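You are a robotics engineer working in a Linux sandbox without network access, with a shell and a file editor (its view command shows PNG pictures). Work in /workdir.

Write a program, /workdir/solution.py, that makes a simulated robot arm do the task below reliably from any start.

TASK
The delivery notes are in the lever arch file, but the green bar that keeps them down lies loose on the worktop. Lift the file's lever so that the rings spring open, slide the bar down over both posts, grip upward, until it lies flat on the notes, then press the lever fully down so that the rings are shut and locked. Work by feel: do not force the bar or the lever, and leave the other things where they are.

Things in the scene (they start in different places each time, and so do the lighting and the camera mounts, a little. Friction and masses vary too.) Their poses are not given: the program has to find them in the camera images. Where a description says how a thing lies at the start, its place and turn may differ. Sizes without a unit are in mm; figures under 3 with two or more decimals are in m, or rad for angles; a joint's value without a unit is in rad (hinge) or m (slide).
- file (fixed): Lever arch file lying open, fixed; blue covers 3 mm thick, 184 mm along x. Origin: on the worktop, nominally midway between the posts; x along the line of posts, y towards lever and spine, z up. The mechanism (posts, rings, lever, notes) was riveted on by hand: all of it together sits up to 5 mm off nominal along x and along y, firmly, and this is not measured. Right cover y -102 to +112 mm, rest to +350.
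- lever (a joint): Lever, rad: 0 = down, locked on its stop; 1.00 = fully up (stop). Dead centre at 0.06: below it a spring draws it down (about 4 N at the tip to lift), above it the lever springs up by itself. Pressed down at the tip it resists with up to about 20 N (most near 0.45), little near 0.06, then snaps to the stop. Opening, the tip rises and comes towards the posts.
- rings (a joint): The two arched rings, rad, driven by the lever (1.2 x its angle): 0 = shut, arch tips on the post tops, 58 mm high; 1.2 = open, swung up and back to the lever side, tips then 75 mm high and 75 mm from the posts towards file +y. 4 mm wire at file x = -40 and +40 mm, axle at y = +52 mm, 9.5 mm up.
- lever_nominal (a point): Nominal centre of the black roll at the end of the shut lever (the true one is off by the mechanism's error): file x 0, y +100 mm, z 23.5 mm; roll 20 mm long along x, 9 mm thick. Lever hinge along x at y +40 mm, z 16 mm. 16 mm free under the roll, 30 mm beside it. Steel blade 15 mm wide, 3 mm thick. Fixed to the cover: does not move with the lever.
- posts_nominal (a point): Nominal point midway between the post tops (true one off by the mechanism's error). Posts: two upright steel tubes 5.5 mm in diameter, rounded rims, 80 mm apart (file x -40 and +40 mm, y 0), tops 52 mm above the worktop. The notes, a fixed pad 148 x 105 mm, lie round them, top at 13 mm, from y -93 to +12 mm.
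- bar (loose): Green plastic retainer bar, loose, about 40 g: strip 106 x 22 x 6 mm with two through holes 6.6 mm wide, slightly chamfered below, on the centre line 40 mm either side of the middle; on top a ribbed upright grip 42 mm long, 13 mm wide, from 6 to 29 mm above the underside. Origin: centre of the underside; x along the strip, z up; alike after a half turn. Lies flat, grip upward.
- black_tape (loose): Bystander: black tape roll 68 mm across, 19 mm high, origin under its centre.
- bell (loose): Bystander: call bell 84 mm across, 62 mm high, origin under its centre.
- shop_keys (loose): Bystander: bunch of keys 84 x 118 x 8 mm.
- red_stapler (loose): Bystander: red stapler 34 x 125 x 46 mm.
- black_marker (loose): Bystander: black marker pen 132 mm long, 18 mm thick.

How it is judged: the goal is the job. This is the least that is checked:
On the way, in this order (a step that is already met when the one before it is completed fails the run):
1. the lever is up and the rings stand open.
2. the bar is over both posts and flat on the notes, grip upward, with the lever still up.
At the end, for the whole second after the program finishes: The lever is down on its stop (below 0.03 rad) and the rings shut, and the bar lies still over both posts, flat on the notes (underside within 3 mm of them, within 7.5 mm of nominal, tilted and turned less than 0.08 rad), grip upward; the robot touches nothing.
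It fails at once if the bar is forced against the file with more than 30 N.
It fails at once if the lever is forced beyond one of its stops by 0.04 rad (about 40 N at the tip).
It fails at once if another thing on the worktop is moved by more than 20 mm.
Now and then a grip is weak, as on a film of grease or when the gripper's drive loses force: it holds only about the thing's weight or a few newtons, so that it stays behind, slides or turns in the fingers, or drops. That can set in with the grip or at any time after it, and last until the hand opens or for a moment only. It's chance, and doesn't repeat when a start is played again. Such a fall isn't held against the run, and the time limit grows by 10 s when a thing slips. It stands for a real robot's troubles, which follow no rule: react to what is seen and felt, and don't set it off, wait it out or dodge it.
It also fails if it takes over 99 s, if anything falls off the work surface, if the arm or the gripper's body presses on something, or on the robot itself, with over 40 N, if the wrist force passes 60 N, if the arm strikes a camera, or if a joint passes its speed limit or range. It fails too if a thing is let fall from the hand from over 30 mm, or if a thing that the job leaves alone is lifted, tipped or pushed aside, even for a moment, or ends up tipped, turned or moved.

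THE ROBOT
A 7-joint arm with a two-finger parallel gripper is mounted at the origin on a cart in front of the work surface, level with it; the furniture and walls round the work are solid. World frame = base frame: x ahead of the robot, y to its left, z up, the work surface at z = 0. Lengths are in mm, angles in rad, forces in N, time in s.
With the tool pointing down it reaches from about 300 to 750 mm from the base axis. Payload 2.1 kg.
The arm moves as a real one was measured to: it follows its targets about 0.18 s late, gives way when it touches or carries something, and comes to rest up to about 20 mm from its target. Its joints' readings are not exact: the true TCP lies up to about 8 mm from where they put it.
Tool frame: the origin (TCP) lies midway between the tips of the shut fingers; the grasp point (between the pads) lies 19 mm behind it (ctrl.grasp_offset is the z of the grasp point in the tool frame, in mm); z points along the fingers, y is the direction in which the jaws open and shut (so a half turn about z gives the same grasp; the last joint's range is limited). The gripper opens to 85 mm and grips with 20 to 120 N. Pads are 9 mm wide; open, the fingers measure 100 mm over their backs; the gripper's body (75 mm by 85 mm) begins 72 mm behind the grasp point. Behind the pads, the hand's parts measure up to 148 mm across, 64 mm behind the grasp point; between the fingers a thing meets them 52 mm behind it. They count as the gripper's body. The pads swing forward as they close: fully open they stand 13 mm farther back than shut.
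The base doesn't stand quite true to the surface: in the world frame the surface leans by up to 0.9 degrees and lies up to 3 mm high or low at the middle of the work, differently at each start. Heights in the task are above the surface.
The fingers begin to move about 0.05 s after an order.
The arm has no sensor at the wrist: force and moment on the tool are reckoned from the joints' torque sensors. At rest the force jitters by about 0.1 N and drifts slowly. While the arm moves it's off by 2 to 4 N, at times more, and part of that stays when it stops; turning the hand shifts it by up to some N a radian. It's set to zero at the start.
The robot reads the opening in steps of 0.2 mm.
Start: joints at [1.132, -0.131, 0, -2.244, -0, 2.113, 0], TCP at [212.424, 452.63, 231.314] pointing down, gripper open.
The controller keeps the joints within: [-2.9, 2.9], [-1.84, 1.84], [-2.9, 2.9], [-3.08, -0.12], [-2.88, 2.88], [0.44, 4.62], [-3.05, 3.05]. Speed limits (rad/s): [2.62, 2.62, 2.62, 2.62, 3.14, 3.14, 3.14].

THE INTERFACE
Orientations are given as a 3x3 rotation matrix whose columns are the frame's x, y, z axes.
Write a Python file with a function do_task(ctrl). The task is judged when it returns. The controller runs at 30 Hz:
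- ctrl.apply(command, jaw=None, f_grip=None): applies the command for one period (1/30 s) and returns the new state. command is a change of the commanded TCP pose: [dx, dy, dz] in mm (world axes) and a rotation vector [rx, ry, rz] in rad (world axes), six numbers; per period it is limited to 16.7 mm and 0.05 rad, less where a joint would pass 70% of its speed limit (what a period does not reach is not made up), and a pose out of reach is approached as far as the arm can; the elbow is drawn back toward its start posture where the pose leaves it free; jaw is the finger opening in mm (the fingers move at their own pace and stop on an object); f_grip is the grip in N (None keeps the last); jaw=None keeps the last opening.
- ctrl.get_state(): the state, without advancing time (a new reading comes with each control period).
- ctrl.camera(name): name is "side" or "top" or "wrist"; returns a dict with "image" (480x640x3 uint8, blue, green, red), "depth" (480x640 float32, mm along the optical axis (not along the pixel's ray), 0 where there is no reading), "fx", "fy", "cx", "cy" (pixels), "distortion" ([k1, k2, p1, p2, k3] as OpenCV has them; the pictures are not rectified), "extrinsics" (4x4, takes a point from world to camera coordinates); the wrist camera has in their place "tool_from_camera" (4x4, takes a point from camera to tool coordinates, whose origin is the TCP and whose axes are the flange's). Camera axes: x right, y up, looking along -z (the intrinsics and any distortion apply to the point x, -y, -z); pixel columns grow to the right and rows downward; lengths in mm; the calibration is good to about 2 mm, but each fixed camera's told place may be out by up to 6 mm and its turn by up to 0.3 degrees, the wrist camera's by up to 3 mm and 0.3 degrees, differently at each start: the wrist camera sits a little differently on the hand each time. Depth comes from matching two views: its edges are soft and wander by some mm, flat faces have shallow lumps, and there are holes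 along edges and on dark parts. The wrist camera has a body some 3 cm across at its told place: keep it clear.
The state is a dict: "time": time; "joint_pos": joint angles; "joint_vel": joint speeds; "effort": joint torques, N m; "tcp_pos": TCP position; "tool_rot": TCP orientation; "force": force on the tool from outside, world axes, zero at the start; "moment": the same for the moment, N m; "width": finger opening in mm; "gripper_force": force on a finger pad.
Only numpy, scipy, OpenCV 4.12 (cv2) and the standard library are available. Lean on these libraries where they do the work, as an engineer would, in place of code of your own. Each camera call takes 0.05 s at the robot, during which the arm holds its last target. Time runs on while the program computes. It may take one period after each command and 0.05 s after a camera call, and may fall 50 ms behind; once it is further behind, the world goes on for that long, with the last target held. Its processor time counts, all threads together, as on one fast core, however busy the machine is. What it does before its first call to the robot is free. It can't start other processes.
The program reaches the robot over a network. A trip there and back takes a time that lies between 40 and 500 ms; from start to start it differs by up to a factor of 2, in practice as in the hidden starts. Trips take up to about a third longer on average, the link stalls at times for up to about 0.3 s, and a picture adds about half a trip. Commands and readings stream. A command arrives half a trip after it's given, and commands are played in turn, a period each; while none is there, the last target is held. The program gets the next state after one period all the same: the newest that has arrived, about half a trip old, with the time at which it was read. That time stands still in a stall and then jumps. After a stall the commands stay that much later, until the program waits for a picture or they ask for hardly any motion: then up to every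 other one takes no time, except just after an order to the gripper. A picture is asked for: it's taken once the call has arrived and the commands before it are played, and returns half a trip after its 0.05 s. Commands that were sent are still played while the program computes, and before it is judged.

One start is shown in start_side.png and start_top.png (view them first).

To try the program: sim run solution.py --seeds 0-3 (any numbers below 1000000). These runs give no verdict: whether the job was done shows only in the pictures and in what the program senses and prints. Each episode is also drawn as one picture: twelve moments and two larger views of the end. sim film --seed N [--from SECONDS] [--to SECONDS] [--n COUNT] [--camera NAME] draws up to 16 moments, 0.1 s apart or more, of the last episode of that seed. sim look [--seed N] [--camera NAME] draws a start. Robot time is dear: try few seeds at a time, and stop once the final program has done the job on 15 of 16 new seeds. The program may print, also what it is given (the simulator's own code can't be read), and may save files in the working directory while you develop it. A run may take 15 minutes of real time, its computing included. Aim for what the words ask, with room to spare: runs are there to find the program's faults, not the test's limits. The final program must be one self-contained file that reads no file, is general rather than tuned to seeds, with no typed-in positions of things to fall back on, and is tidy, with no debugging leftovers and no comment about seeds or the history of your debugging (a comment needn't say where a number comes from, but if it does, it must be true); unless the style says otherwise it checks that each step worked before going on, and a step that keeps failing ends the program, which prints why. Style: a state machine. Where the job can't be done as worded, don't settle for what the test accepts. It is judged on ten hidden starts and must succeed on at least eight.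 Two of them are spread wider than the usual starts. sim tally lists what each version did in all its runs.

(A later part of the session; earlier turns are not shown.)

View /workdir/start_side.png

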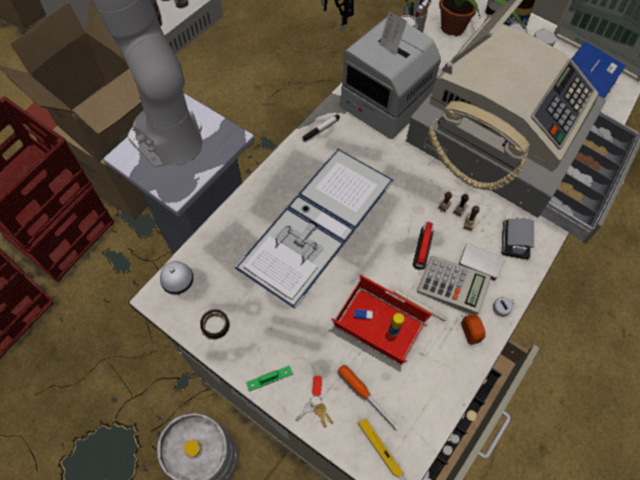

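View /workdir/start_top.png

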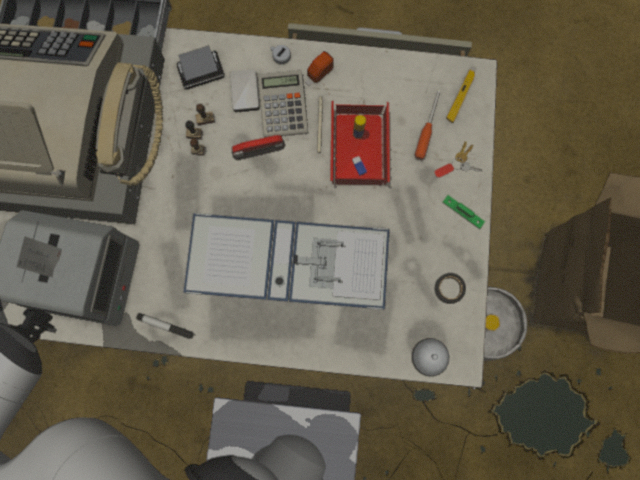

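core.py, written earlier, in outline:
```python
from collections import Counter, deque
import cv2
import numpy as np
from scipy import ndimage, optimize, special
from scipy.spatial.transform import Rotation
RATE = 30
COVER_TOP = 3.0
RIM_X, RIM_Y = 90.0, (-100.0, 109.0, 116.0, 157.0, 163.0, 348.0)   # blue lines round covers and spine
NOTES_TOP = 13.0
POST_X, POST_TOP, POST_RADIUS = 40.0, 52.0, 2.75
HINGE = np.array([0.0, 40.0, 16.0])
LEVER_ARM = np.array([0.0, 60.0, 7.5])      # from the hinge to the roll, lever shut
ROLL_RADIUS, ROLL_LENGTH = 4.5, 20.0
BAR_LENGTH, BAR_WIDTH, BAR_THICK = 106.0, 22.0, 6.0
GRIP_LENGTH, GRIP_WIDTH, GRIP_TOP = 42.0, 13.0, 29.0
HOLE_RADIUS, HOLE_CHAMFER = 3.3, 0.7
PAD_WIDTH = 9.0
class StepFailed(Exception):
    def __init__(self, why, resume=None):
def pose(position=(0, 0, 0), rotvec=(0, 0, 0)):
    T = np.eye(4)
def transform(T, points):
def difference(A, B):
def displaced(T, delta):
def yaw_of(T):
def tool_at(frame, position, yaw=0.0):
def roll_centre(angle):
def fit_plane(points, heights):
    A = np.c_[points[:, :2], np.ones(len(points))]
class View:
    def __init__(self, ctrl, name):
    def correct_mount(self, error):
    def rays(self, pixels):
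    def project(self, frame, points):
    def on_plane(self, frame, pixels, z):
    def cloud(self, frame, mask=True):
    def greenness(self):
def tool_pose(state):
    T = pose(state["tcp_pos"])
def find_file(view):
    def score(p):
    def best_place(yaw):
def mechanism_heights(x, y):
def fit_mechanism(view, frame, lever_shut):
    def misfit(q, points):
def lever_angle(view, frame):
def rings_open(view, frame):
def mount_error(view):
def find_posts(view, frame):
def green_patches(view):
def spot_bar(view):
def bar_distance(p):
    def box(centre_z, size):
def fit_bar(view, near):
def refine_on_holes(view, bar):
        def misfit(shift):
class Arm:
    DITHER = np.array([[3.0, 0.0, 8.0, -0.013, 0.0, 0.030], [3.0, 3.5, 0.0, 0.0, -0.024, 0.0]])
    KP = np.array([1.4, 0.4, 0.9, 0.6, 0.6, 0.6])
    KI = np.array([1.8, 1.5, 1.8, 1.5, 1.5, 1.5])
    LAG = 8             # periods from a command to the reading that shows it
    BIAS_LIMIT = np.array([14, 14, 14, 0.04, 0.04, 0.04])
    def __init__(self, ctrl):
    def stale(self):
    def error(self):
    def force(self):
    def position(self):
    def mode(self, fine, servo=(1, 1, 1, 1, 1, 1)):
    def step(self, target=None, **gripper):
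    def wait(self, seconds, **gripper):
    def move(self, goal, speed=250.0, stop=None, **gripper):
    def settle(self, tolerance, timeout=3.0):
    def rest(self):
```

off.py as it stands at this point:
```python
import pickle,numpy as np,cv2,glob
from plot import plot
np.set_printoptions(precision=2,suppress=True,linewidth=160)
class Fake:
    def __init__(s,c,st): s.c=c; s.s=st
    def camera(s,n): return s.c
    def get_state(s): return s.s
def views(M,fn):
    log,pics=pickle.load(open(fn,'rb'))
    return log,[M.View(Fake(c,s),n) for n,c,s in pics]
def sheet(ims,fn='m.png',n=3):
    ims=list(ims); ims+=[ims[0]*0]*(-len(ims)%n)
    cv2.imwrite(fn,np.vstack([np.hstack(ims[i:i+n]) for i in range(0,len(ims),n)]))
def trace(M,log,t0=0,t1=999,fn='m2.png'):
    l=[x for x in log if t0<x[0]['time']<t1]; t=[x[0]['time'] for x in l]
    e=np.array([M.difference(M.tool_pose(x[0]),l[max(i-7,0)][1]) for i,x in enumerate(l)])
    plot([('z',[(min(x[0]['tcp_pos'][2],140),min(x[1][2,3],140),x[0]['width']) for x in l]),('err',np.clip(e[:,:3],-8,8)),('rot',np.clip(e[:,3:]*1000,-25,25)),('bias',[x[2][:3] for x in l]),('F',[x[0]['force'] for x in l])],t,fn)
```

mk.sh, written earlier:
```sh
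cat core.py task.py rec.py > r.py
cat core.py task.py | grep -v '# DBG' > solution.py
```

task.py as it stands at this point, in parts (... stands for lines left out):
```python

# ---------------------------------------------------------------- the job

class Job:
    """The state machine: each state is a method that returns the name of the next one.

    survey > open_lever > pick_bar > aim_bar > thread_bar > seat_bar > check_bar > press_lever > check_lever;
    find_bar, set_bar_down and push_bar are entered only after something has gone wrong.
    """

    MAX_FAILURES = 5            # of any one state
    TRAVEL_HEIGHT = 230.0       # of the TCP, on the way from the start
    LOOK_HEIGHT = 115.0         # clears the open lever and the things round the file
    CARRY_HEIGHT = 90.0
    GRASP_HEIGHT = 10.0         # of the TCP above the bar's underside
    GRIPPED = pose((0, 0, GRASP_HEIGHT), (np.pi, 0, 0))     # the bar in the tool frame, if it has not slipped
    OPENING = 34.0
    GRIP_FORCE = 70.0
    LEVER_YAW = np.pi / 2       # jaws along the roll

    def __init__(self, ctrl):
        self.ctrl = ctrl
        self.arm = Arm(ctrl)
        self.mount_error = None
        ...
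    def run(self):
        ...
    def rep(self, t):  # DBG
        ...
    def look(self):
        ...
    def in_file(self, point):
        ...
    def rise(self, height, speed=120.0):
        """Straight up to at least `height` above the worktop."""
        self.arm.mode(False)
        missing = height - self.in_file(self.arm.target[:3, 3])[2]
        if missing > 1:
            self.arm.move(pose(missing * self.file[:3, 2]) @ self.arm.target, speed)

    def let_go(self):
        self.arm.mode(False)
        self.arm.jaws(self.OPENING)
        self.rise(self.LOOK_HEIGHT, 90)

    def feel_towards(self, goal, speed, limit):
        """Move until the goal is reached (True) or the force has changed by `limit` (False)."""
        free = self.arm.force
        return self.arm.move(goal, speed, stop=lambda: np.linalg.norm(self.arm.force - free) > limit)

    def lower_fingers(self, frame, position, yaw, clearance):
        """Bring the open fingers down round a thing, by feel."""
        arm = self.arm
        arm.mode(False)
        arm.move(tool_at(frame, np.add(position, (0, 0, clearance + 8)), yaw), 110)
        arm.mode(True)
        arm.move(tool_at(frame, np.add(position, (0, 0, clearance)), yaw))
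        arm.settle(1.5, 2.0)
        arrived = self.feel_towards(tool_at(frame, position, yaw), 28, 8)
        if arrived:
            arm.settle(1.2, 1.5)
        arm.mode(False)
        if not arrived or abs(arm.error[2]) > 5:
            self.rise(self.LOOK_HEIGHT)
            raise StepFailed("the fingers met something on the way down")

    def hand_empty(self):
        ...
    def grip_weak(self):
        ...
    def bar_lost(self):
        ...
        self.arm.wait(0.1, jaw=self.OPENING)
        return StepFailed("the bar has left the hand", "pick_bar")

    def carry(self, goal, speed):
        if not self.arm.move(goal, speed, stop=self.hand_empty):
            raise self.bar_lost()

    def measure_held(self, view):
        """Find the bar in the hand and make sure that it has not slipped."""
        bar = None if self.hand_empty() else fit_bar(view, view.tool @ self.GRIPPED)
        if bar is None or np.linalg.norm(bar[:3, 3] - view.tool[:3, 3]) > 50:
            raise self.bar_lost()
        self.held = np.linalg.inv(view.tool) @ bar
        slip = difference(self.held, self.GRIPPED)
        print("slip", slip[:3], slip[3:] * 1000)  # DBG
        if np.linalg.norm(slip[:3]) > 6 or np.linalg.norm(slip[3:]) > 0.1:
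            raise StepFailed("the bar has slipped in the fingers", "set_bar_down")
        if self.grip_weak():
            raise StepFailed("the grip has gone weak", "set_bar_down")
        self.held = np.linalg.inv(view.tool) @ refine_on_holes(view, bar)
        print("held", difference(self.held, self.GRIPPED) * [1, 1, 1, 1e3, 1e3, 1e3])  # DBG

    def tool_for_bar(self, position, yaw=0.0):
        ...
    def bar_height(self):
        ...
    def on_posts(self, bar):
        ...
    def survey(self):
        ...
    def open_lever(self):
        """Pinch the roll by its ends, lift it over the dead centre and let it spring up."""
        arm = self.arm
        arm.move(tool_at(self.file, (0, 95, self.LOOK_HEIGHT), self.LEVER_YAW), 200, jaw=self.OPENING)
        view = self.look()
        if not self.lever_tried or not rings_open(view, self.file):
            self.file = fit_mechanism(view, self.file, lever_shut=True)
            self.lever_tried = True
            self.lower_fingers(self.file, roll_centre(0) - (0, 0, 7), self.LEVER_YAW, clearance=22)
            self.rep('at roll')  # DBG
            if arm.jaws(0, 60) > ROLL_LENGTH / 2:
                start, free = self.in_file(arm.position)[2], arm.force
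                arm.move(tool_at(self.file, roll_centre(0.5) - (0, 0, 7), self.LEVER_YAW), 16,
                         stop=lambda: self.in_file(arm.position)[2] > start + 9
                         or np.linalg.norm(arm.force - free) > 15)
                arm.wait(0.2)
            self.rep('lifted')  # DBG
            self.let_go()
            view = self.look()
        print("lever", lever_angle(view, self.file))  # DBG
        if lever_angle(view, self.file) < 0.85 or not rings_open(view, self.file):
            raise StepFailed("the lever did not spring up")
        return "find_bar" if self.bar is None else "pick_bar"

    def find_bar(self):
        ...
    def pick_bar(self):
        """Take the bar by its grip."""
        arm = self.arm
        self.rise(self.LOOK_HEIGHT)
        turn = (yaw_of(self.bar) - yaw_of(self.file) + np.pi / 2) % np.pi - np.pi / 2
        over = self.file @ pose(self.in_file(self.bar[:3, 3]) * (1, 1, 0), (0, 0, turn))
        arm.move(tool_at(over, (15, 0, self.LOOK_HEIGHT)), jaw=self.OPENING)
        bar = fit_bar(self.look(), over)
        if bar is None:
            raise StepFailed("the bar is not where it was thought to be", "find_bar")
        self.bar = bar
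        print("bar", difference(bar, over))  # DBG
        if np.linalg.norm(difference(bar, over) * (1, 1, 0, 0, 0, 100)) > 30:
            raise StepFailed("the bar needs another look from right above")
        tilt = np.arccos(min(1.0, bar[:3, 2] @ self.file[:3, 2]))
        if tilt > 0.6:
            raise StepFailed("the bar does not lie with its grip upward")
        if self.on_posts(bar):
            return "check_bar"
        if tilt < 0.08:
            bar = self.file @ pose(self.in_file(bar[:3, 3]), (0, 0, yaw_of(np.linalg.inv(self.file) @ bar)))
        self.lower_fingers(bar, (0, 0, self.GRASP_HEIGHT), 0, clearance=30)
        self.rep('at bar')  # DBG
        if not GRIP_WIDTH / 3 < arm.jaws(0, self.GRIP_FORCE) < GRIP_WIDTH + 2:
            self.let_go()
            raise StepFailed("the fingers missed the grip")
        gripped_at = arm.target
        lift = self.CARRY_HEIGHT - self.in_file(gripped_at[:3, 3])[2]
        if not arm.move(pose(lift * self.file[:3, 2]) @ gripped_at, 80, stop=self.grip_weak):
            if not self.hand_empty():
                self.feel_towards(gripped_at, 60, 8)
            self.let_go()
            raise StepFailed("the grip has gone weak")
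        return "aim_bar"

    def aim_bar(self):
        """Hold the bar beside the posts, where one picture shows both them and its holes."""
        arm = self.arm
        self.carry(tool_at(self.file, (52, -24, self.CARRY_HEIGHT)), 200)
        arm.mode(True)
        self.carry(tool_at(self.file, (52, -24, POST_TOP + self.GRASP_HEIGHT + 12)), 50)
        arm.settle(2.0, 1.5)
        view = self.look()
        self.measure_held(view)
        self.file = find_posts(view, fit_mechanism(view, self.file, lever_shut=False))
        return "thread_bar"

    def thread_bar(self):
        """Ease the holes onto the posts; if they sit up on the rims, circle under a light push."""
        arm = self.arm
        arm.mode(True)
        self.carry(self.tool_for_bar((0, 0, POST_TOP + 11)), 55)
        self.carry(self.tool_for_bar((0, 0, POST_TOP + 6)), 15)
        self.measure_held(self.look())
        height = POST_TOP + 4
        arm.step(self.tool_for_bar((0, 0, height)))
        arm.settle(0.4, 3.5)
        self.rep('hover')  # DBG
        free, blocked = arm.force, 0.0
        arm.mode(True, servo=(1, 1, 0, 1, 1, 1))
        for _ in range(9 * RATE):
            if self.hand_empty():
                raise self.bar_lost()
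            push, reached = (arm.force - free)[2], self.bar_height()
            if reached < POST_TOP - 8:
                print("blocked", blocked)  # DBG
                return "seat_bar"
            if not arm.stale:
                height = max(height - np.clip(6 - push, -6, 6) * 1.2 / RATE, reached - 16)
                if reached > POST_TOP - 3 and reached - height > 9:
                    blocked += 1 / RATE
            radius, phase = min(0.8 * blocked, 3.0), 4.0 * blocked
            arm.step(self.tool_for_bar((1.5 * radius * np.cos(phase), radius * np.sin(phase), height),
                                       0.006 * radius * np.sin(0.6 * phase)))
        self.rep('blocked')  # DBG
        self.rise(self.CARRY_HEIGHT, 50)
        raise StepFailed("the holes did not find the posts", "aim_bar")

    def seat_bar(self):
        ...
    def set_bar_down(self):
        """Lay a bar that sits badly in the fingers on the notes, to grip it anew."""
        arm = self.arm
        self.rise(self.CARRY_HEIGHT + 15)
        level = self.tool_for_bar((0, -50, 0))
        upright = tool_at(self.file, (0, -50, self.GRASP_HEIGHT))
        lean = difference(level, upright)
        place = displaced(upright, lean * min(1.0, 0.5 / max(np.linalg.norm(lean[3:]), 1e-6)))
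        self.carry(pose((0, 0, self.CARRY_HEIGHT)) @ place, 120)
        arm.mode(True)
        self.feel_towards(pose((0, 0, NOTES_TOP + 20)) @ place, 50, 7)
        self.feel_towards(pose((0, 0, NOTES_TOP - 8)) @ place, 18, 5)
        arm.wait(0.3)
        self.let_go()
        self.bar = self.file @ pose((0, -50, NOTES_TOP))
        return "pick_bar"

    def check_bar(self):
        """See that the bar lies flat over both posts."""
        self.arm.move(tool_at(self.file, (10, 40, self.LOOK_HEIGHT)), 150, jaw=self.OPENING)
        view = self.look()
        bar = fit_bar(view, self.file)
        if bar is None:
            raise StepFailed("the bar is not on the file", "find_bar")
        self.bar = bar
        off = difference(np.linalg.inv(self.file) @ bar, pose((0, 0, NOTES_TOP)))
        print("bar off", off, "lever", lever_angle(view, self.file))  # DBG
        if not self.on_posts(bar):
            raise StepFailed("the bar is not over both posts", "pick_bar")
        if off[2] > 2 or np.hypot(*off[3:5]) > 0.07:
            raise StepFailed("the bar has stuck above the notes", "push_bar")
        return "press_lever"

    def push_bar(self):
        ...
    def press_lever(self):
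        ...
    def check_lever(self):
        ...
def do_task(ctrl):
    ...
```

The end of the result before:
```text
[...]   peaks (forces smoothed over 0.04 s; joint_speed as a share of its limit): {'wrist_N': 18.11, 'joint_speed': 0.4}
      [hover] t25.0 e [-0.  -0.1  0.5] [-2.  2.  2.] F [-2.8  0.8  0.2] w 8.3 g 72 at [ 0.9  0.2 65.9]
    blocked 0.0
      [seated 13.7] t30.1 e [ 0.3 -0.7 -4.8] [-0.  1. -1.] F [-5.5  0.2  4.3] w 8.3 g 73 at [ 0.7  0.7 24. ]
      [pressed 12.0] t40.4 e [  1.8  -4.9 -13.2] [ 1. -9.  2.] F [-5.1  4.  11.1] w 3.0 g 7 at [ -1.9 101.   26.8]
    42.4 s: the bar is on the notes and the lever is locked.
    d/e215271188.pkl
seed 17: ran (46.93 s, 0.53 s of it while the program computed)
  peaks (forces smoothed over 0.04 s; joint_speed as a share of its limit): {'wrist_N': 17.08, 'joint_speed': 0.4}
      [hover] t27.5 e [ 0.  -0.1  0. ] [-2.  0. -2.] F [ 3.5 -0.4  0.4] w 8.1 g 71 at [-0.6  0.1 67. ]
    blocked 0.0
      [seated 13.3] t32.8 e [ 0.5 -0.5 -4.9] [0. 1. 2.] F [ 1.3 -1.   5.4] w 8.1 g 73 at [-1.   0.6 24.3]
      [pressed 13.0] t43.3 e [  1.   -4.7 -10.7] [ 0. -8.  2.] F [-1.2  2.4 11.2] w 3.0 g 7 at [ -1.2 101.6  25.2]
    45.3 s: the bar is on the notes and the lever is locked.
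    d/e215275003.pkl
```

```bash
cd /workdir; sed -n '/seed 10: ran/,/seed 12: ran/p' o1.txt | grep -E "seed|mount|slip|held|posts|bar |hover"; python3 -c "
import core as M
from off import *
log,V=views(M,'d/e215197750.pkl'); trace(M,log,20,33)
sheet([views(M,'d/e%d.pkl'%k)[1][-1].image for k in (215197750,215203372,215201164,215201545,215267082,215273953,215271188,215275003)],n=4)"
```

View /workdir/m.png

View /workdir/m2.png

```text
seed 10: ran (45.0 s, 0.57 s of it while the program computed)
    mount [1.59 1.59 0.  ]
    bar share 0.8422330097087378 0 0
    bar [  4.52 -10.44  -2.97  -0.     0.01  -0.03]
    bar share 0.8762376237623762 0 0
    slip [1.68 0.31 0.78] [ -2.68 -12.53  -7.25]
    held [  1.57   0.16   0.77  -2.71 -12.53  -3.37]
    posts [array([-39.96,  -1.38,  51.5 ]), array([40.16, -1.63, 51.5 ])] 80.11235863287806
    bar share 0.8669950738916257 0 0
    slip [1.52 0.03 0.78] [-21.41 -12.03  19.75]
    held [  1.64   0.23   0.77 -21.27 -12.27  -2.95]
      [hover] t24.5 e [-0.  -0.1  0.6] [-2.  0.  2.] F [ 0.3  0.8 -0.3] w 8.5 g 71 at [-1.7  0.1 66.2]
    bar share 0.8354114713216958 0 0
    bar off [-1.13 -1.7   1.1   0.02 -0.   -0.01] lever 1.038385897287669
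    43.3 s: the bar is on the notes and the lever is locked.
seed 11: ran (47.49 s, 0.64 s of it while the program computed)
    mount [ 2.33 -1.48  0.  ]
    bar share 0.8595238095238096 0 0
    bar [11.61 -7.23 -1.67 -0.01  0.   -0.02]
    bar share 0.8129675810473815 0 0.5
    slip [-1.61  1.1   5.38] [-10.74  65.88  37.56]
    held [ -1.76   0.18   5.4  -11.91  65.67   2.09]
    posts [array([-39.89,  -1.51,  51.5 ]), array([40.42, -1.57, 51.5 ])] 80.31425068292971
    bar share 0.8564356435643564 0 0.5
    slip [-1.6   0.39  5.37] [ -8.5   66.24 -12.67]
    held [-1.64  0.16  5.38 -8.03 66.3   1.72]
      [hover] t27.4 e [ 0.  -0.1  0.5] [-0.  1.  0.] F [-0.6 -0.6  0.5] w 7.8 g 75 at [ 2.6  0.1 70.7]
    bar share 0.8514851485148515 0 0
    bar off [-0.89 -0.85  0.76  0.02 -0.   -0.  ] lever 1.0304777886467873
    45.8 s: the bar is on the notes and the lever is locked.
seed 12: ran (45.96 s, 0.48 s of it while the program computed)
```

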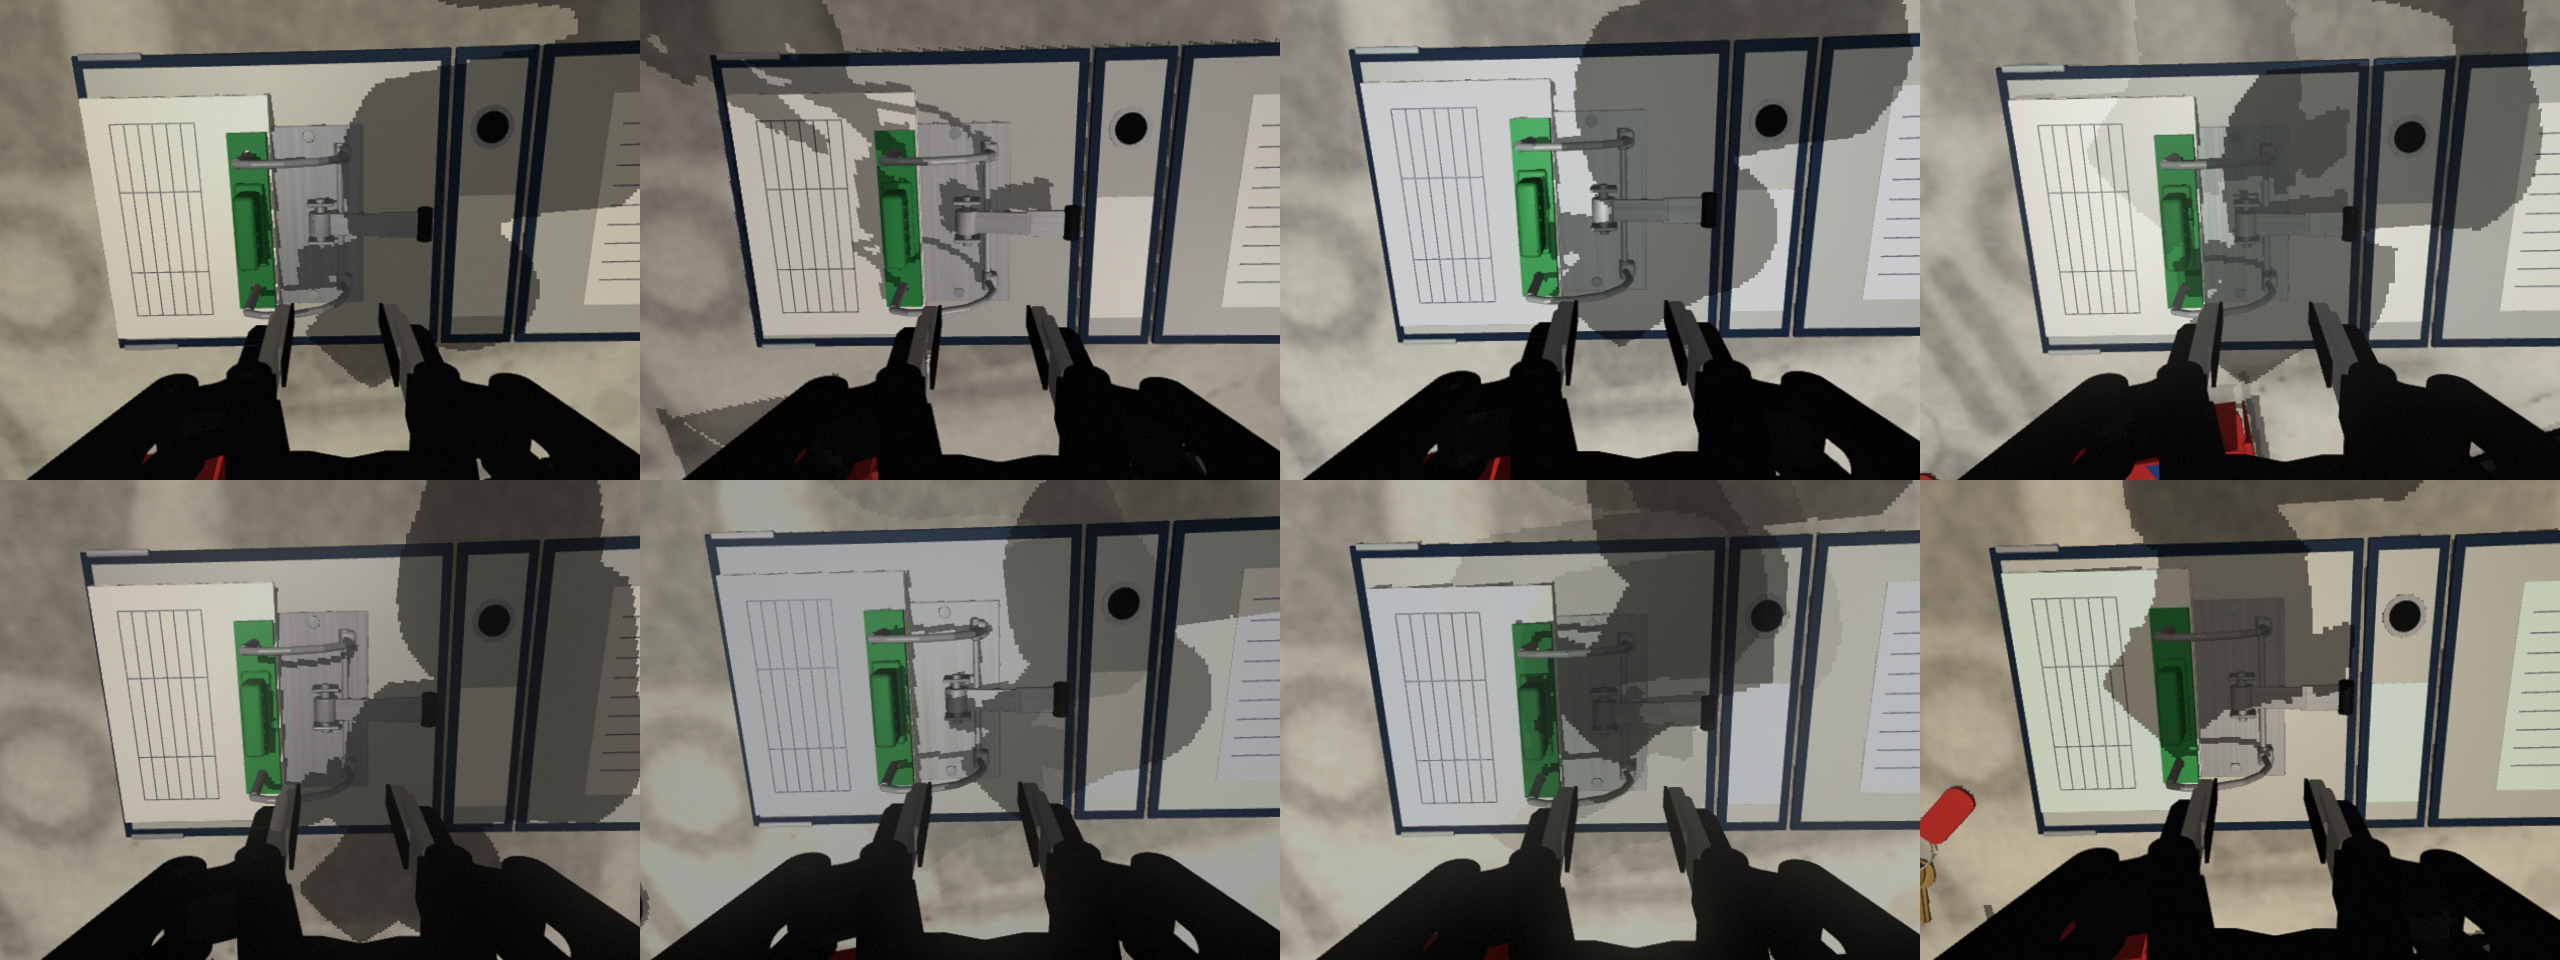

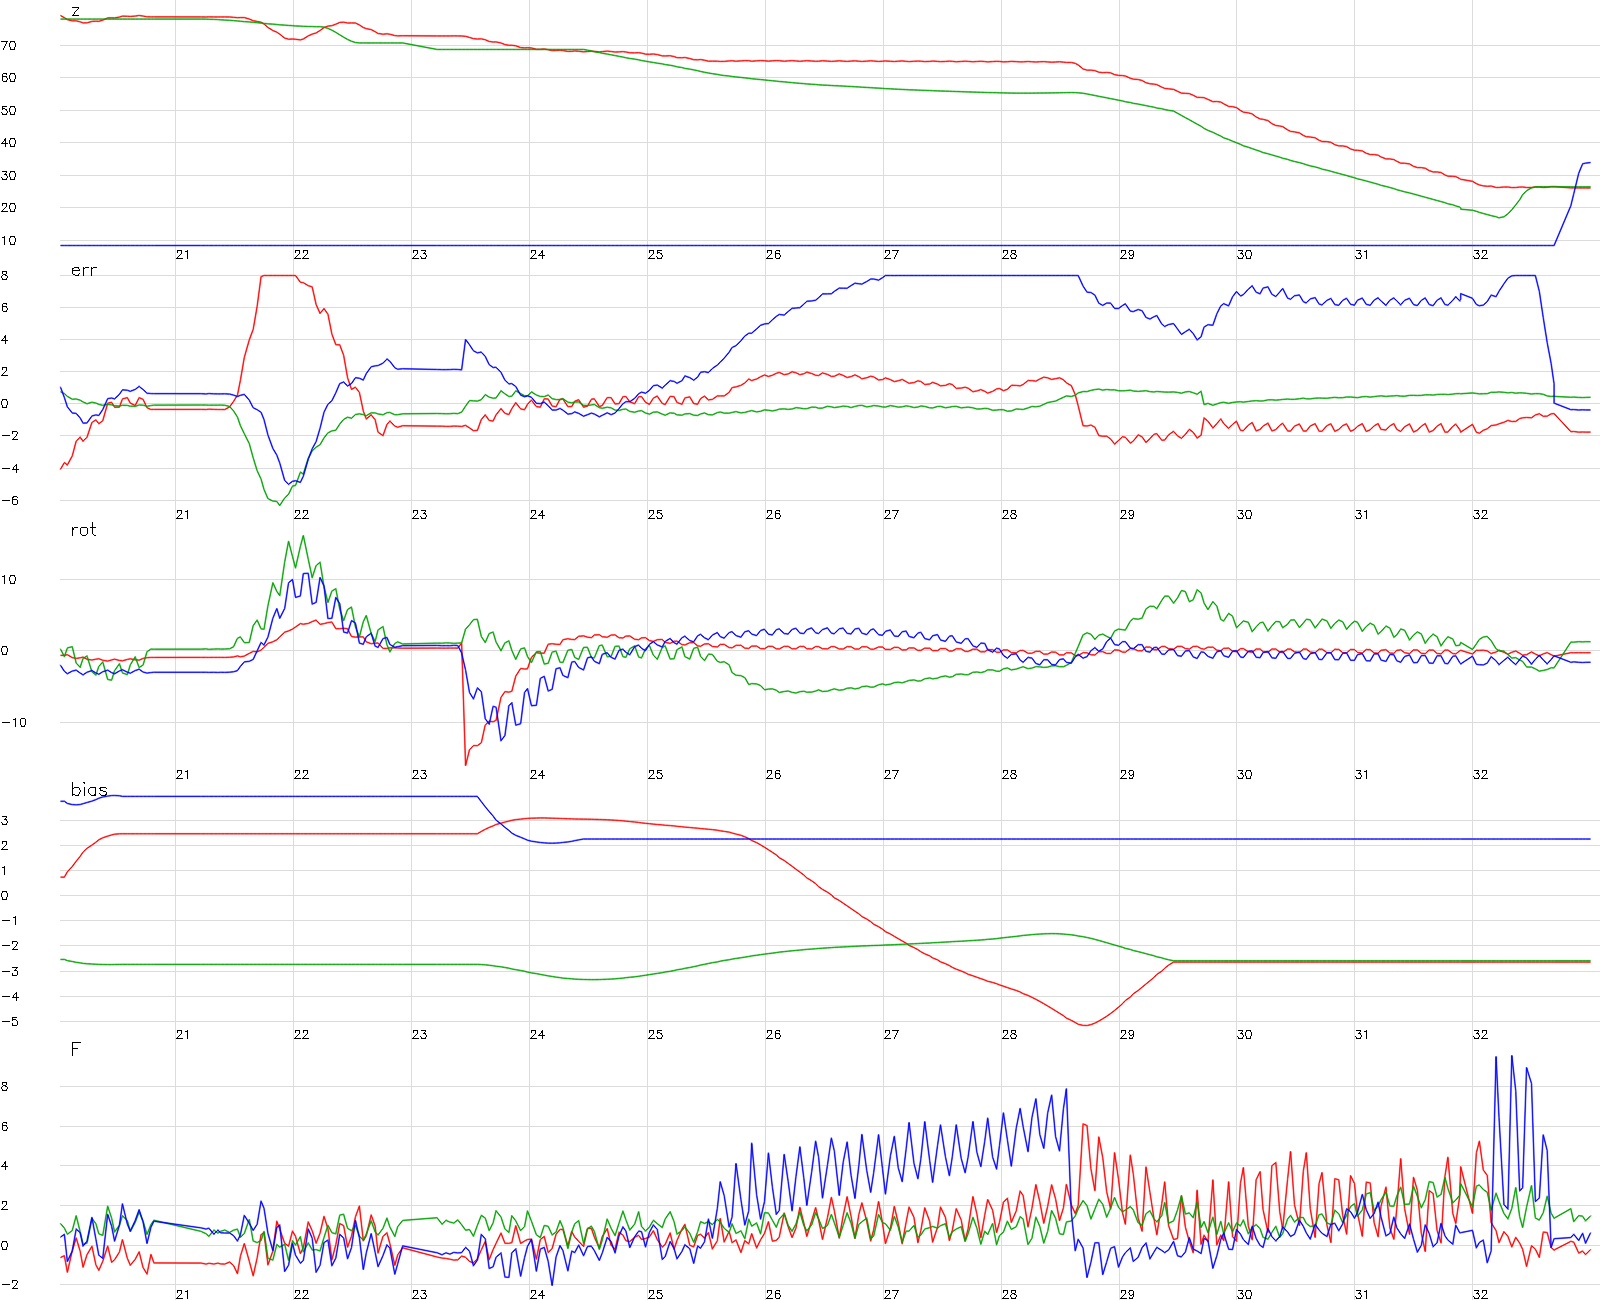

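```bash
cd /workdir; python3 - <<'E'
s=open('task.py').read()
def rp(a,b):
    global s
    assert a in s,a
    s=s.replace(a,b)
rp('''        self.held = np.linalg.inv(view.tool) @ refine_on_holes(view, bar)
''','''        bar = bar @ pose(rotvec=(-slip[3], 0, 0))       # the pads fix the roll better than the depth shows it
        self.held = np.linalg.inv(view.tool) @ refine_on_holes(view, bar)
''')
rp('''        bar = fit_bar(view, self.file)
''','''        self.file = fit_mechanism(view, self.file, lever_shut=False)
        bar = fit_bar(view, self.file)
''')
rp('''        if off[2] > 2 or''','''        self.file = self.file @ pose((*off[:2], 0))
        if off[2] > 2 or''')
rp("POST_TOP + self.GRASP_HEIGHT + 12","POST_TOP + self.GRASP_HEIGHT + 15")
rp("(0, 0, POST_TOP + 11)), 55)","(0, 0, POST_TOP + 14)), 55)")
rp('''        if tilt > 0.6:
            raise StepFailed("the bar does not lie with its grip upward")
''','''        if tilt > 2.3:
            raise StepFailed("the bar lies upside down")
        if tilt > 0.8:
            return "right_bar"
''')
rp('''    def aim_bar(self):''','''    def right_bar(self):
        """Take a bar that lies on its side by the ends of its grip and stand it up on the notes."""
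        arm = self.arm
        lean_taking, lean_setting = 0.5, -0.8
        bar = np.linalg.inv(self.file) @ self.bar
        heading = np.arctan2(bar[1, 2], bar[0, 2])
        side = self.file @ pose(transform(bar, (0, 0, 19)), (0, 0, heading))    # x towards the grip's top
        yaw = 0.0 if abs(heading) < np.pi / 2 else np.pi
        taking = side @ pose(rotvec=(0, lean_taking, 0))
        arm.move(tool_at(taking, (0, 0, self.LOOK_HEIGHT), yaw), jaw=GRIP_LENGTH + 12)
        try:
            self.lower_fingers(taking, (0, 0, -2), yaw, clearance=25)
        except StepFailed as failure:
            raise StepFailed(failure, "pick_bar")
        if arm.jaws(0, self.GRIP_FORCE) < GRIP_LENGTH - 10:
            self.let_go(GRIP_LENGTH + 12)
            raise StepFailed("the fingers missed the grip's ends", "pick_bar")
        self.rise(self.CARRY_HEIGHT + 10)

        def setting(height):
            spot = self.file @ pose((0, -55, NOTES_TOP + height), (0, 0, np.pi / 2))
            return tool_at(spot @ pose(rotvec=(0, lean_setting, 0)), (0, 0, 0), yaw)

        self.carry(setting(self.CARRY_HEIGHT), 200)
        self.lay_down(setting(40), setting(5), GRIP_LENGTH + 12)
        return "pick_bar"

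    def aim_bar(self):''')
rp('''    def let_go(self):
        self.arm.mode(False)
        self.arm.jaws(self.OPENING)
        self.rise(self.LOOK_HEIGHT, 90)
''','''    def let_go(self, opening=OPENING):
        self.arm.mode(False)
        self.arm.jaws(opening)
        self.rise(self.LOOK_HEIGHT, 90)
''')
rp('''        arm.mode(True)
        self.feel_towards(pose((0, 0, NOTES_TOP + 20)) @ place, 50, 7)
        self.feel_towards(pose((0, 0, NOTES_TOP - 8)) @ place, 18, 5)
        arm.wait(0.3)
        self.let_go()
        self.bar = self.file @ pose((0, -50, NOTES_TOP))
''','''        self.lay_down(pose((0, 0, NOTES_TOP + 20)) @ place, pose((0, 0, NOTES_TOP - 10)) @ place, self.OPENING)
''')
rp('''        arm = self.arm
        self.rise(self.CARRY_HEIGHT + 15)''','''        self.rise(self.CARRY_HEIGHT + 15)''')
rp('''    def measure_held(self''','''    def lay_down(self, above, below, opening):
        """Lower the held bar until the notes are felt, somewhere between two tool poses, and let go."""
        self.arm.mode(True, servo=(1, 1, 0, 1, 1, 1))
        self.feel_towards(above, 50, 9)
        self.feel_towards(below, 18, 5)
        self.arm.wait(0.3)
        self.bar = self.file @ pose(self.in_file(self.arm.position))
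        self.let_go(opening)

    def measure_held(self''')
rp("find_bar, set_bar_down and push_bar","find_bar, right_bar, set_bar_down and push_bar")
rp("    OPENING = 34.0\n","    OPENING = 32.0\n")
open('task.py','w').write(s)
E
cat > inj.py <<'E'
def _inject(where):
    done=[]
    oc=Job.carry
    def carry(s,goal,speed):
        if not done and where=='mid' and speed==200:
            done.append(1); d=difference(goal,s.arm.target); oc(s,displaced(s.arm.target,d*.35),200); s.arm.wait(.2,jaw=25); s.arm.wait(.1,jaw=0)
        if not done and where=='posts' and speed==15:
            done.append(1); oc(s,s.tool_for_bar((3,-7,POST_TOP+6)),15); s.arm.wait(.8); s.arm.wait(.2,jaw=25); s.arm.wait(.1,jaw=0)
        if not done and where=='posts2' and speed==15:
            done.append(1); oc(s,s.tool_for_bar((3,6,POST_TOP+6)),15); s.arm.wait(.8); s.arm.wait(.2,jaw=25); s.arm.wait(.1,jaw=0)
        return oc(s,goal,speed)
    Job.carry=carry
    if where=='off':
        ot=Job.thread_bar
        def thread_bar(s):
            if not done: done.append(1); s.file=s.file@pose((-1.5,1.5,0),(0,0,.01))
            return ot(s)
        Job.thread_bar=thread_bar
E
sh mk.sh; for w in mid:20 posts:21 off:22; do (cat r.py inj.py; echo "_inject('${w%:*}')") > ri_${w%:*}.py; sim run ri_${w%:*}.py --seeds ${w#*:} > oi_${w%:*}.txt; sed -n '1,2p;/aim_bar/,$p' oi_${w%:*}.txt | cut -c1-170; done
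```

```text
seed 20: ran (52.66 s, 0.61 s of it while the program computed)
  peaks (forces smoothed over 0.04 s; joint_speed as a share of its limit): {'wrist_N': 17.05, 'joint_speed': 0.51}
      [aim_bar] t18.7 e [-3.7 -0.9 16.2] [-8. 12. -5.] F [-0.7  0.5  2.1] w 8.3 g 71 at [ -60.6 -284.4   57.7]
    19.9 s, aim_bar: the bar has left the hand
      [pick_bar] t19.9 e [-7.1  1.7  2.8] [-12.  10. -25.] F [0.7 1.9 0.9] w 0.0 g 0 at [ -14.6 -191.9   87. ]
    bar share 0.8348837209302326 0 0
    bar [-9.95 34.99 -2.43 -0.02 -0.01  0.01]
    21.1 s, pick_bar: the bar needs another look from right above
      [pick_bar] t21.1 e [ 0.8 -4.7 -1.5] [-7. 19. 30.] F [0.9 0.9 0.5] w 32.0 g 0 at [  -5.5 -175.3  116.6]
    bar share 0.8539603960396039 0 0
    bar [-1.06 -0.05 -1.35 -0.01  0.01  0.  ]
      [at bar] t25.6 e [ 0.2 -0.3 -0.4] [-0.  2.  3.] F [ 1.1  1.1 -0.1] w 32.0 g 0 at [ -26.2 -156.3    9.1]
      [aim_bar] t27.1 e [-2.1  1.7 11.6] [3. 6. 3.] F [ 0.7  0.7 -0. ] w 8.3 g 71 at [ -24.2 -158.    62.3]
    bar share 0.8789346246973365 0 0
    slip [2.16 0.27 0.8 ] [-7.31 -8.06 10.22]
    holes [array([-40.14,  -0.71,   0.  ]), array([39.89,  0.38,  0.  ])]
    held [ 2.01  0.44  0.8   0.05 -8.02 -3.39]
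    posts [array([-39.89,  -1.34,  51.5 ]), array([39.83, -1.77, 51.5 ])] 79.72399464583805
      [thread_bar] t29.4 e [-0.8  0.6  1.1] [ 0.  2. -1.] F [3.8 0.7 1.2] w 8.3 g 71 at [ 51.2 -23.9  77.3]
    bar share 0.8561151079136691 0 0
    slip [ 1.93 -0.56  0.75] [ -0.85  -8.28 -36.05]
    holes [array([-39.86,   0.27,   0.  ]), array([40.02, -2.1 ,  0.  ])]
    held [ 2.08  0.34  0.75 -0.12 -8.29 -6.39]
      [hover] t33.5 e [-0.   0.2  0.3] [1. 0. 1.] F [ 3.7 -0.7 -0.8] w 8.3 g 71 at [-2.2  0.1 66.4]
    blocked 0.0
      [seat_bar] t36.2 e [ 0.3 -0.1 -3.2] [ 0. -0.  0.] F [ 5.6 -2.2 -0.2] w 8.3 g 71 at [-2.4  0.4 54.6]
      [seated 13.4] t39.0 e [ 0.1 -0.7 -6.2] [-0.  2. -3.] F [1.1 1.7 3.3] w 8.3 g 71 at [-2.2  0.9 24.2]
      [check_bar] t40.9 e [-4.8  2.9 11.7] [4. 7. 0.] F [ 3.9 -0.1  2.6] w 32.0 g 0 at [ 2.4 -2.1 85.3]
    bar share 0.8557457212713936 0 0
    bar off [ 0.18 -0.89 -0.07  0.01 -0.   -0.01] lever 1.0065719106973854
      [press_lever] t41.8 e [ 1.5 -1.  -1.2] [  1.  14. -22.] F [4.  0.2 0.2] w 32.0 g 0 at [  8.9  42.4 114.8]
      [pressed 13.6] t49.0 e [  0.2  -4.6 -10.4] [-1. -5.  2.] F [-1.4  0.3 11.9] w 3.0 g 7 at [ -0.1 101.4  25.5]
      [check_lever] t50.1 e [-7.3  1.4 11.3] [7. 6. 8.] F [4.  0.6 0.4] w 3.0 g 0 at [ 7.  97.  86.6]
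    lever -0.0076365444577107255 False
    51.0 s: the bar is on the notes and the lever is locked.
    d/e215438355.pkl
seed 20 drawn, picture: /workdir/pics/film_26_20.png
1 run
seed 21: ran (60.54 s, 0.76 s of it while the program computed)
  peaks (forces smoothed over 0.04 s; joint_speed as a share of its limit): {'wrist_N': 16.99, 'joint_speed': 0.4}
      [aim_bar] t18.3 e [-3.2 -1.1  6.1] [-8. 14. -7.] F [ 1.  -1.   0.8] w 8.3 g 71 at [ -84.4 -307.6   67.7]
    bar share 0.8495145631067961 0 0
    slip [ 2.64 -0.49  1.02] [ -8.21 -13.53  12.94]
    holes [array([-40.09,  -0.98,   0.  ]), array([40.06, -0.4 ,  0.  ])]
    held [  2.54   0.2    1.02   0.05 -13.48   5.8 ]
    posts [array([-39.73,  -1.21,  51.5 ]), array([40.13, -1.6 , 51.5 ])] 79.86873707957129
      [thread_bar] t21.1 e [-0.1  0.6  0.6] [1. 2. 0.] F [ 1.2 -1.2 -0.1] w 8.3 g 71 at [ 49.3 -24.4  78.2]
    bar share 0.8428927680798005 0 0
    slip [ 1.03 -0.42  7.15] [ 18.06 -15.94  35.06]
    25.2 s, thread_bar: the bar has slipped in the fingers
      [set_bar_down] t25.2 e [-2.7  0.7 -0.6] [-0.  3. -7.] F [ 1.  -0.7  1.2] w 7.6 g 71 at [ 0.  -0.2 69.6]
      [pick_bar] t30.7 e [-3.7  2.9  5.1] [6. 8. 0.] F [ 1.5 -1.2  0.1] w 32.0 g 0 at [  2.7 -52.5  92.2]
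    bar share 0.8551068883610451 0 0
    bar [ 1.56 -2.06 13.06  0.   -0.    0.03]
      [at bar] t34.3 e [-0.2 -0.4 -1. ] [ 1.  1. -1.] F [0.3 0.8 0.7] w 32.0 g 0 at [  3.  -51.5  24.1]
      [aim_bar] t35.6 e [-3.2  1.3  8. ] [3. 6. 1.] F [ 0.4 -0.7  0.7] w 8.3 g 70 at [  6.2 -52.6  63.9]
    bar share 0.844059405940594 0 0
    slip [-0.98  0.13  1.02] [-7.29 -2.98 12.73]
    holes [array([-39.84,  -0.49,   0.  ]), array([40.34,  0.53,  0.  ])]
    held [-0.83  0.11  1.02  0.02 -2.93  0.09]
    posts [array([-41.11,  -1.18,  51.5 ]), array([38.75, -1.62, 51.5 ])] 79.86008781036948
      [thread_bar] t37.7 e [-0.6  0.2  0.3] [ 0. -1. -1.] F [ 0.8 -0.5  1.1] w 8.3 g 71 at [ 52.6 -24.2  76.7]
    bar share 0.8374384236453202 0 0
    slip [-1.03  0.17  0.92] [-17.58  -2.41  28.62]
    holes [array([-39.69,  -1.09,   0.  ]), array([40.37,  1.23,  0.  ])]
    held [-0.73  0.11  0.92  0.03 -2.16 -0.29]
      [hover] t41.8 e [0.2 0.  0.1] [0. 0. 0.] F [ 1.4 -1.1  0. ] w 8.3 g 71 at [ 0.5  0.1 66.8]
    blocked 0.0
      [seat_bar] t44.3 e [ 0.4  0.  -3.1] [ 0. -0.  1.] F [ 1.8 -0.7 -0.5] w 8.3 g 70 at [ 0.3 -0.  54.7]
      [seated 13.3] t47.2 e [ 0.1 -0.6 -6.1] [ 0.  2. -1.] F [-1.4 -1.   3.5] w 8.3 g 71 at [ 0.5  0.6 24.2]
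      [check_bar] t49.0 e [-4.4  2.1  5. ] [4. 8. 2.] F [ 2.5 -0.6  1.4] w 32.0 g 0 at [ 5.3 -1.3 92.1]
    bar share 0.8560794044665012 0 0
    bar off [-0.21 -0.87 -0.1   0.    0.   -0.  ] lever 1.00832618532671
      [press_lever] t49.9 e [ 1.5 -1.  -1. ] [  1.  14. -20.] F [ 1.9 -1.4  0.7] w 32.0 g 0 at [  9.4  42.  115. ]
      [pressed 10.9] t56.9 e [  2.2  -5.6 -13. ] [  2. -10.   1.] F [-0.8  1.9 10.6] w 3.0 g 5 at [ -2.9 101.9  25.5]
      [check_lever] t58.1 e [1.5 0.3 4.3] [  9. -13.   7.] F [ 1.8 -0.5  0.1] w 3.0 g 0 at [-1.5 97.5 94.3]
    lever -0.0055702053909759686 False
    59.0 s: the bar is on the notes and the lever is locked.
    d/e215549621.pkl
seed 21 drawn, picture: /workdir/pics/film_27_21.png
1 run
seed 22: ran (44.8 s, 0.7 s of it while the program computed)
  peaks (forces smoothed over 0.04 s; joint_speed as a share of its limit): {'wrist_N': 17.9, 'joint_speed': 0.41}
      [aim_bar] t19.8 e [-3.5 -0.4  5.7] [-4. 15. -6.] F [-1.8  1.4 -0.3] w 8.3 g 71 at [-104.5 -301.6   68.7]
    bar share 0.8337408312958435 0 0
    slip [2.55 0.03 1.48] [  6.37 -16.7   24.53]
    holes [array([-40.  ,  -0.88,   0.  ]), array([39.99,  0.82,  0.  ])]
    held [  2.54   0.06   1.48   0.18 -16.77   3.17]
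    posts [array([-39.65,  -1.22,  51.5 ]), array([40.29, -1.89, 51.5 ])] 79.94523683984653
      [thread_bar] t22.7 e [-0.   0.6  0.3] [1. 1. 1.] F [-0.8  1.6  0.1] w 8.3 g 71 at [ 50.3 -24.7  78.7]
    bar share 0.8801955990220048 0 0
    slip [ 2.55 -0.06  1.49] [-21.24 -14.53   5.82]
    holes [array([-39.93,  -0.21,   0.  ]), array([39.94, -0.  ,  0.  ])]
    held [  2.62   0.05   1.49   0.02 -14.46   3.42]
      [hover] t26.6 e [0.2 0.  0.1] [0. 1. 2.] F [-0.8  1.9  1.3] w 8.3 g 71 at [-3.   0.  67.3]
    blocked 0.0
      [seat_bar] t29.4 e [-0.5  0.8 -4.9] [0. 1. 0.] F [ 0.5 -0.5  1.2] w 8.3 g 71 at [-2.3 -0.8 55.3]
      [seated 13.1] t32.1 e [-0.9  0.1 -6.2] [ 0.  1. -2.] F [-2.  -0.2  5.3] w 8.3 g 71 at [-1.9 -0.1 24.6]
      [check_bar] t34.0 e [-1.7  2.3  6.4] [ 5.  1. -1.] F [-0.5  1.9  0.4] w 32.0 g 0 at [-1.2 -2.2 90.8]
    bar share 0.8445475638051044 0 0
    bar off [ 0.48 -0.47 -0.05  0.   -0.   -0.  ] lever 1.0076234586882753
      [press_lever] t34.9 e [ 3.9 -1.8 -1.1] [  3.   9. -24.] F [-0.1  1.   0.5] w 32.0 g 0 at [  4.9  44.1 115. ]
      [pressed 15.6] t41.2 e [  1.   -4.8 -10.3] [-1. -7.  1.] F [-4.8  3.5 11.9] w 3.0 g 7 at [ -0.9 101.   27.3]
      [check_lever] t42.3 e [-4.8  0.2  9.4] [6. 3. 4.] F [-0.2  1.5 -0.4] w 3.0 g 0 at [ 4.8 97.8 89. ]
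    lever -0.007641422022807182 False
    43.2 s: the bar is on the notes and the lever is locked.
    d/e215636477.pkl
seed 22 drawn, picture: /workdir/pics/film_28_22.png
1 run
```

```bash
cd /workdir; sed -i '/posts/{n;s/wait(.2,jaw=25)/wait(.7,jaw=30)/}' inj.py; for w in posts:23 posts2:24; do (cat r.py inj.py; echo "_inject('${w%:*}')") > ri_${w%:*}.py; sim run ri_${w%:*}.py --seeds ${w#*:} > oi_${w%:*}.txt; sed -n '1,2p;/thread_bar/,$p' oi_${w%:*}.txt | grep -vE "holes|held|slip |posts " | cut -c1-170; done
```

```text
seed 23: ran (70.28 s, 0.88 s of it while the program computed)
  peaks (forces smoothed over 0.04 s; joint_speed as a share of its limit): {'wrist_N': 16.05, 'joint_speed': 0.39}
      [thread_bar] t28.8 e [ 0.2 -0.1 -0.4] [1. 2. 2.] F [-2.5 -3.6 -1.7] w 8.1 g 70 at [ 49.5 -23.7  78.8]
    bar share 0.835820895522388 0 0
    33.3 s, thread_bar: the bar has slipped in the fingers
      [set_bar_down] t33.3 e [-3.1  0.5 -1. ] [-1.  3. -8.] F [-3.2 -4.8  2. ] w 7.4 g 70 at [ 3.7 -0.  70. ]
      [pick_bar] t38.8 e [-3.8  3.   7.2] [8. 6. 1.] F [-2.9 -3.3  0.2] w 32.0 g 0 at [  3.3 -53.3  90.1]
    bar share 0.8611764705882353 0 0
    bar [ 1.01 -1.08 13.37  0.01 -0.    0.01]
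      [at bar] t42.5 e [-0.2 -0.6 -0.4] [ 1.  0. -1.] F [-3.  -1.4  1.8] w 32.0 g 0 at [  3.5 -50.8  23.7]
      [aim_bar] t43.9 e [-3.1  0.8 10.5] [2. 4. 0.] F [-2.7 -3.4 -0.9] w 8.1 g 70 at [  6.4 -51.7  61.4]
    bar share 0.8706467661691543 0 0
      [thread_bar] t46.1 e [-0.8  0.1  0. ] [ 0. -1. -1.] F [-3.  -3.6 -1.8] w 8.1 g 70 at [ 52.8 -24.2  76.9]
    bar share 0.8341584158415841 0 0
      [hover] t50.4 e [0.2 0.  0.2] [0. 0. 1.] F [-2.5 -2.2  0.5] w 8.1 g 70 at [ 0.4 -0.1 66.5]
    blocked 0.0
      [seat_bar] t52.8 e [ 0.6  0.  -3.1] [ 0. -0.  1.] F [-3.5 -3.   0.3] w 8.1 g 70 at [ 0.1 -0.2 54.7]
      [seated 13.4] t55.6 e [ 0.5 -0.5 -5.5] [ 0.  1. -1.] F [-3.3 -3.1  3.9] w 8.1 g 71 at [ 0.1  0.3 24.1]
      [check_bar] t57.4 e [-5.   2.4  6.8] [4. 9. 2.] F [-1.5 -2.8  0.4] w 32.0 g 0 at [ 5.7 -1.7 90.1]
    bar share 0.8386308068459658 0 0
    bar off [ 0.31 -0.47 -0.07  0.01 -0.   -0.01] lever 1.0147003151941594
      [press_lever] t58.3 e [ 1.1 -1.  -1.3] [  1.  15. -21.] F [-2.5 -3.9  1.2] w 32.0 g 0 at [  9.6  41.7 115. ]
      [pressed 10.2] t66.6 e [  0.6  -5.5 -12.2] [ 1. -7.  1.] F [-4.7 -1.2  9.8] w 3.0 g 4 at [ -1.  102.5  23.9]
      [check_lever] t67.8 e [-3.4  0.2  5.7] [ 7. -2.  9.] F [-1.7 -2.7  0.3] w 3.0 g 0 at [ 3.3 98.3 92.7]
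    lever -0.006198363829715045 False
    68.7 s: the bar is on the notes and the lever is locked.
    d/e215777546.pkl
seed 23 drawn, picture: /workdir/pics/film_29_23.png
1 run
seed 24: ran (64.71 s, 0.83 s of it while the program computed)
  peaks (forces smoothed over 0.04 s; joint_speed as a share of its limit): {'wrist_N': 19.04, 'joint_speed': 0.41}
      [thread_bar] t23.7 e [-1.9  0.6 -1.4] [ 1.  2. -2.] F [-0.3  3.2  0.7] w 8.5 g 71 at [ 52.2 -24.8  80.7]
    bar share 0.8684863523573201 0 0
    28.3 s, thread_bar: the bar has slipped in the fingers
      [set_bar_down] t28.3 e [-3.6 -0.5 -0.4] [1. 1. 9.] F [-0.4  2.1  0.7] w 8.0 g 71 at [ 4.9  0.5 69. ]
      [pick_bar] t33.8 e [-5.  -1.8 10.8] [-5.  6.  4.] F [-0.2  1.4  0.3] w 32.0 g 0 at [  6.8 -49.4  86.3]
    bar share 0.8447058823529412 0 0
    bar [-1.67 -1.66 12.91 -0.    0.   -0.06]
      [at bar] t38.0 e [0.  0.1 0.3] [1. 0. 1.] F [0.4 1.5 0.2] w 32.0 g 0 at [  3.1 -53.   22.7]
      [aim_bar] t39.4 e [-3.   0.4 13.9] [1. 2. 0.] F [0.6 1.2 0.7] w 8.5 g 71 at [  5.9 -53.2  57.9]
    bar share 0.8144578313253013 0 0
      [thread_bar] t41.6 e [-0.6  0.5 -0. ] [ 0. -1.  2.] F [ 0.9  0.7 -1. ] w 8.5 g 71 at [ 52.6 -24.7  77. ]
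    bar share 0.8609112709832134 0 0
      [hover] t46.0 e [ 0.1 -0.  -0.1] [ 0. -0.  1.] F [-1.8  0.8 -0.4] w 8.5 g 71 at [ 0.3 -0.1 66.6]
    blocked 0.0
      [seat_bar] t48.4 e [ 0.3 -0.1 -3. ] [ 0. -0.  1.] F [-0.4  0.5 -1.5] w 8.5 g 71 at [ 0.1 -0.1 54.3]
      [seated 13.3] t51.5 e [ 0.5 -0.7 -6.4] [0. 1. 1.] F [-0.2  3.2  2.5] w 8.5 g 71 at [ 0.   0.5 23.8]
      [check_bar] t53.5 e [-4.9 -0.3 35.1] [ 1.  3. -0.] F [-1.2  1.1 -1. ] w 32.0 g 0 at [ 4.7  0.4 61.8]
    bar share 0.8103448275862069 0 0
    bar off [ 0.63 -0.67 -0.15  0.03 -0.    0.02] lever 1.0133380147818718
      [press_lever] t54.4 e [ 1.2 -0.8 -1.2] [  0.  16. -20.] F [-0.5  1.2  0. ] w 32.0 g 0 at [  8.9  42.  115. ]
      [pressed 16.3] t61.1 e [  0.6  -3.7 -10.1] [-0. -6. -0.] F [-4.6  3.6 10.7] w 3.0 g 4 at [ -0.6 100.2  27.8]
      [check_lever] t62.1 e [-4.2  0.4 12. ] [ 6. -3.  4.] F [ 0.   2.3 -0.6] w 3.0 g 0 at [ 4.  97.7 85.5]
    lever -0.0019284483427832455 False
    63.0 s: the bar is on the notes and the lever is locked.
    d/e215901905.pkl
seed 24 drawn, picture: /workdir/pics/film_30_24.png
1 run
```

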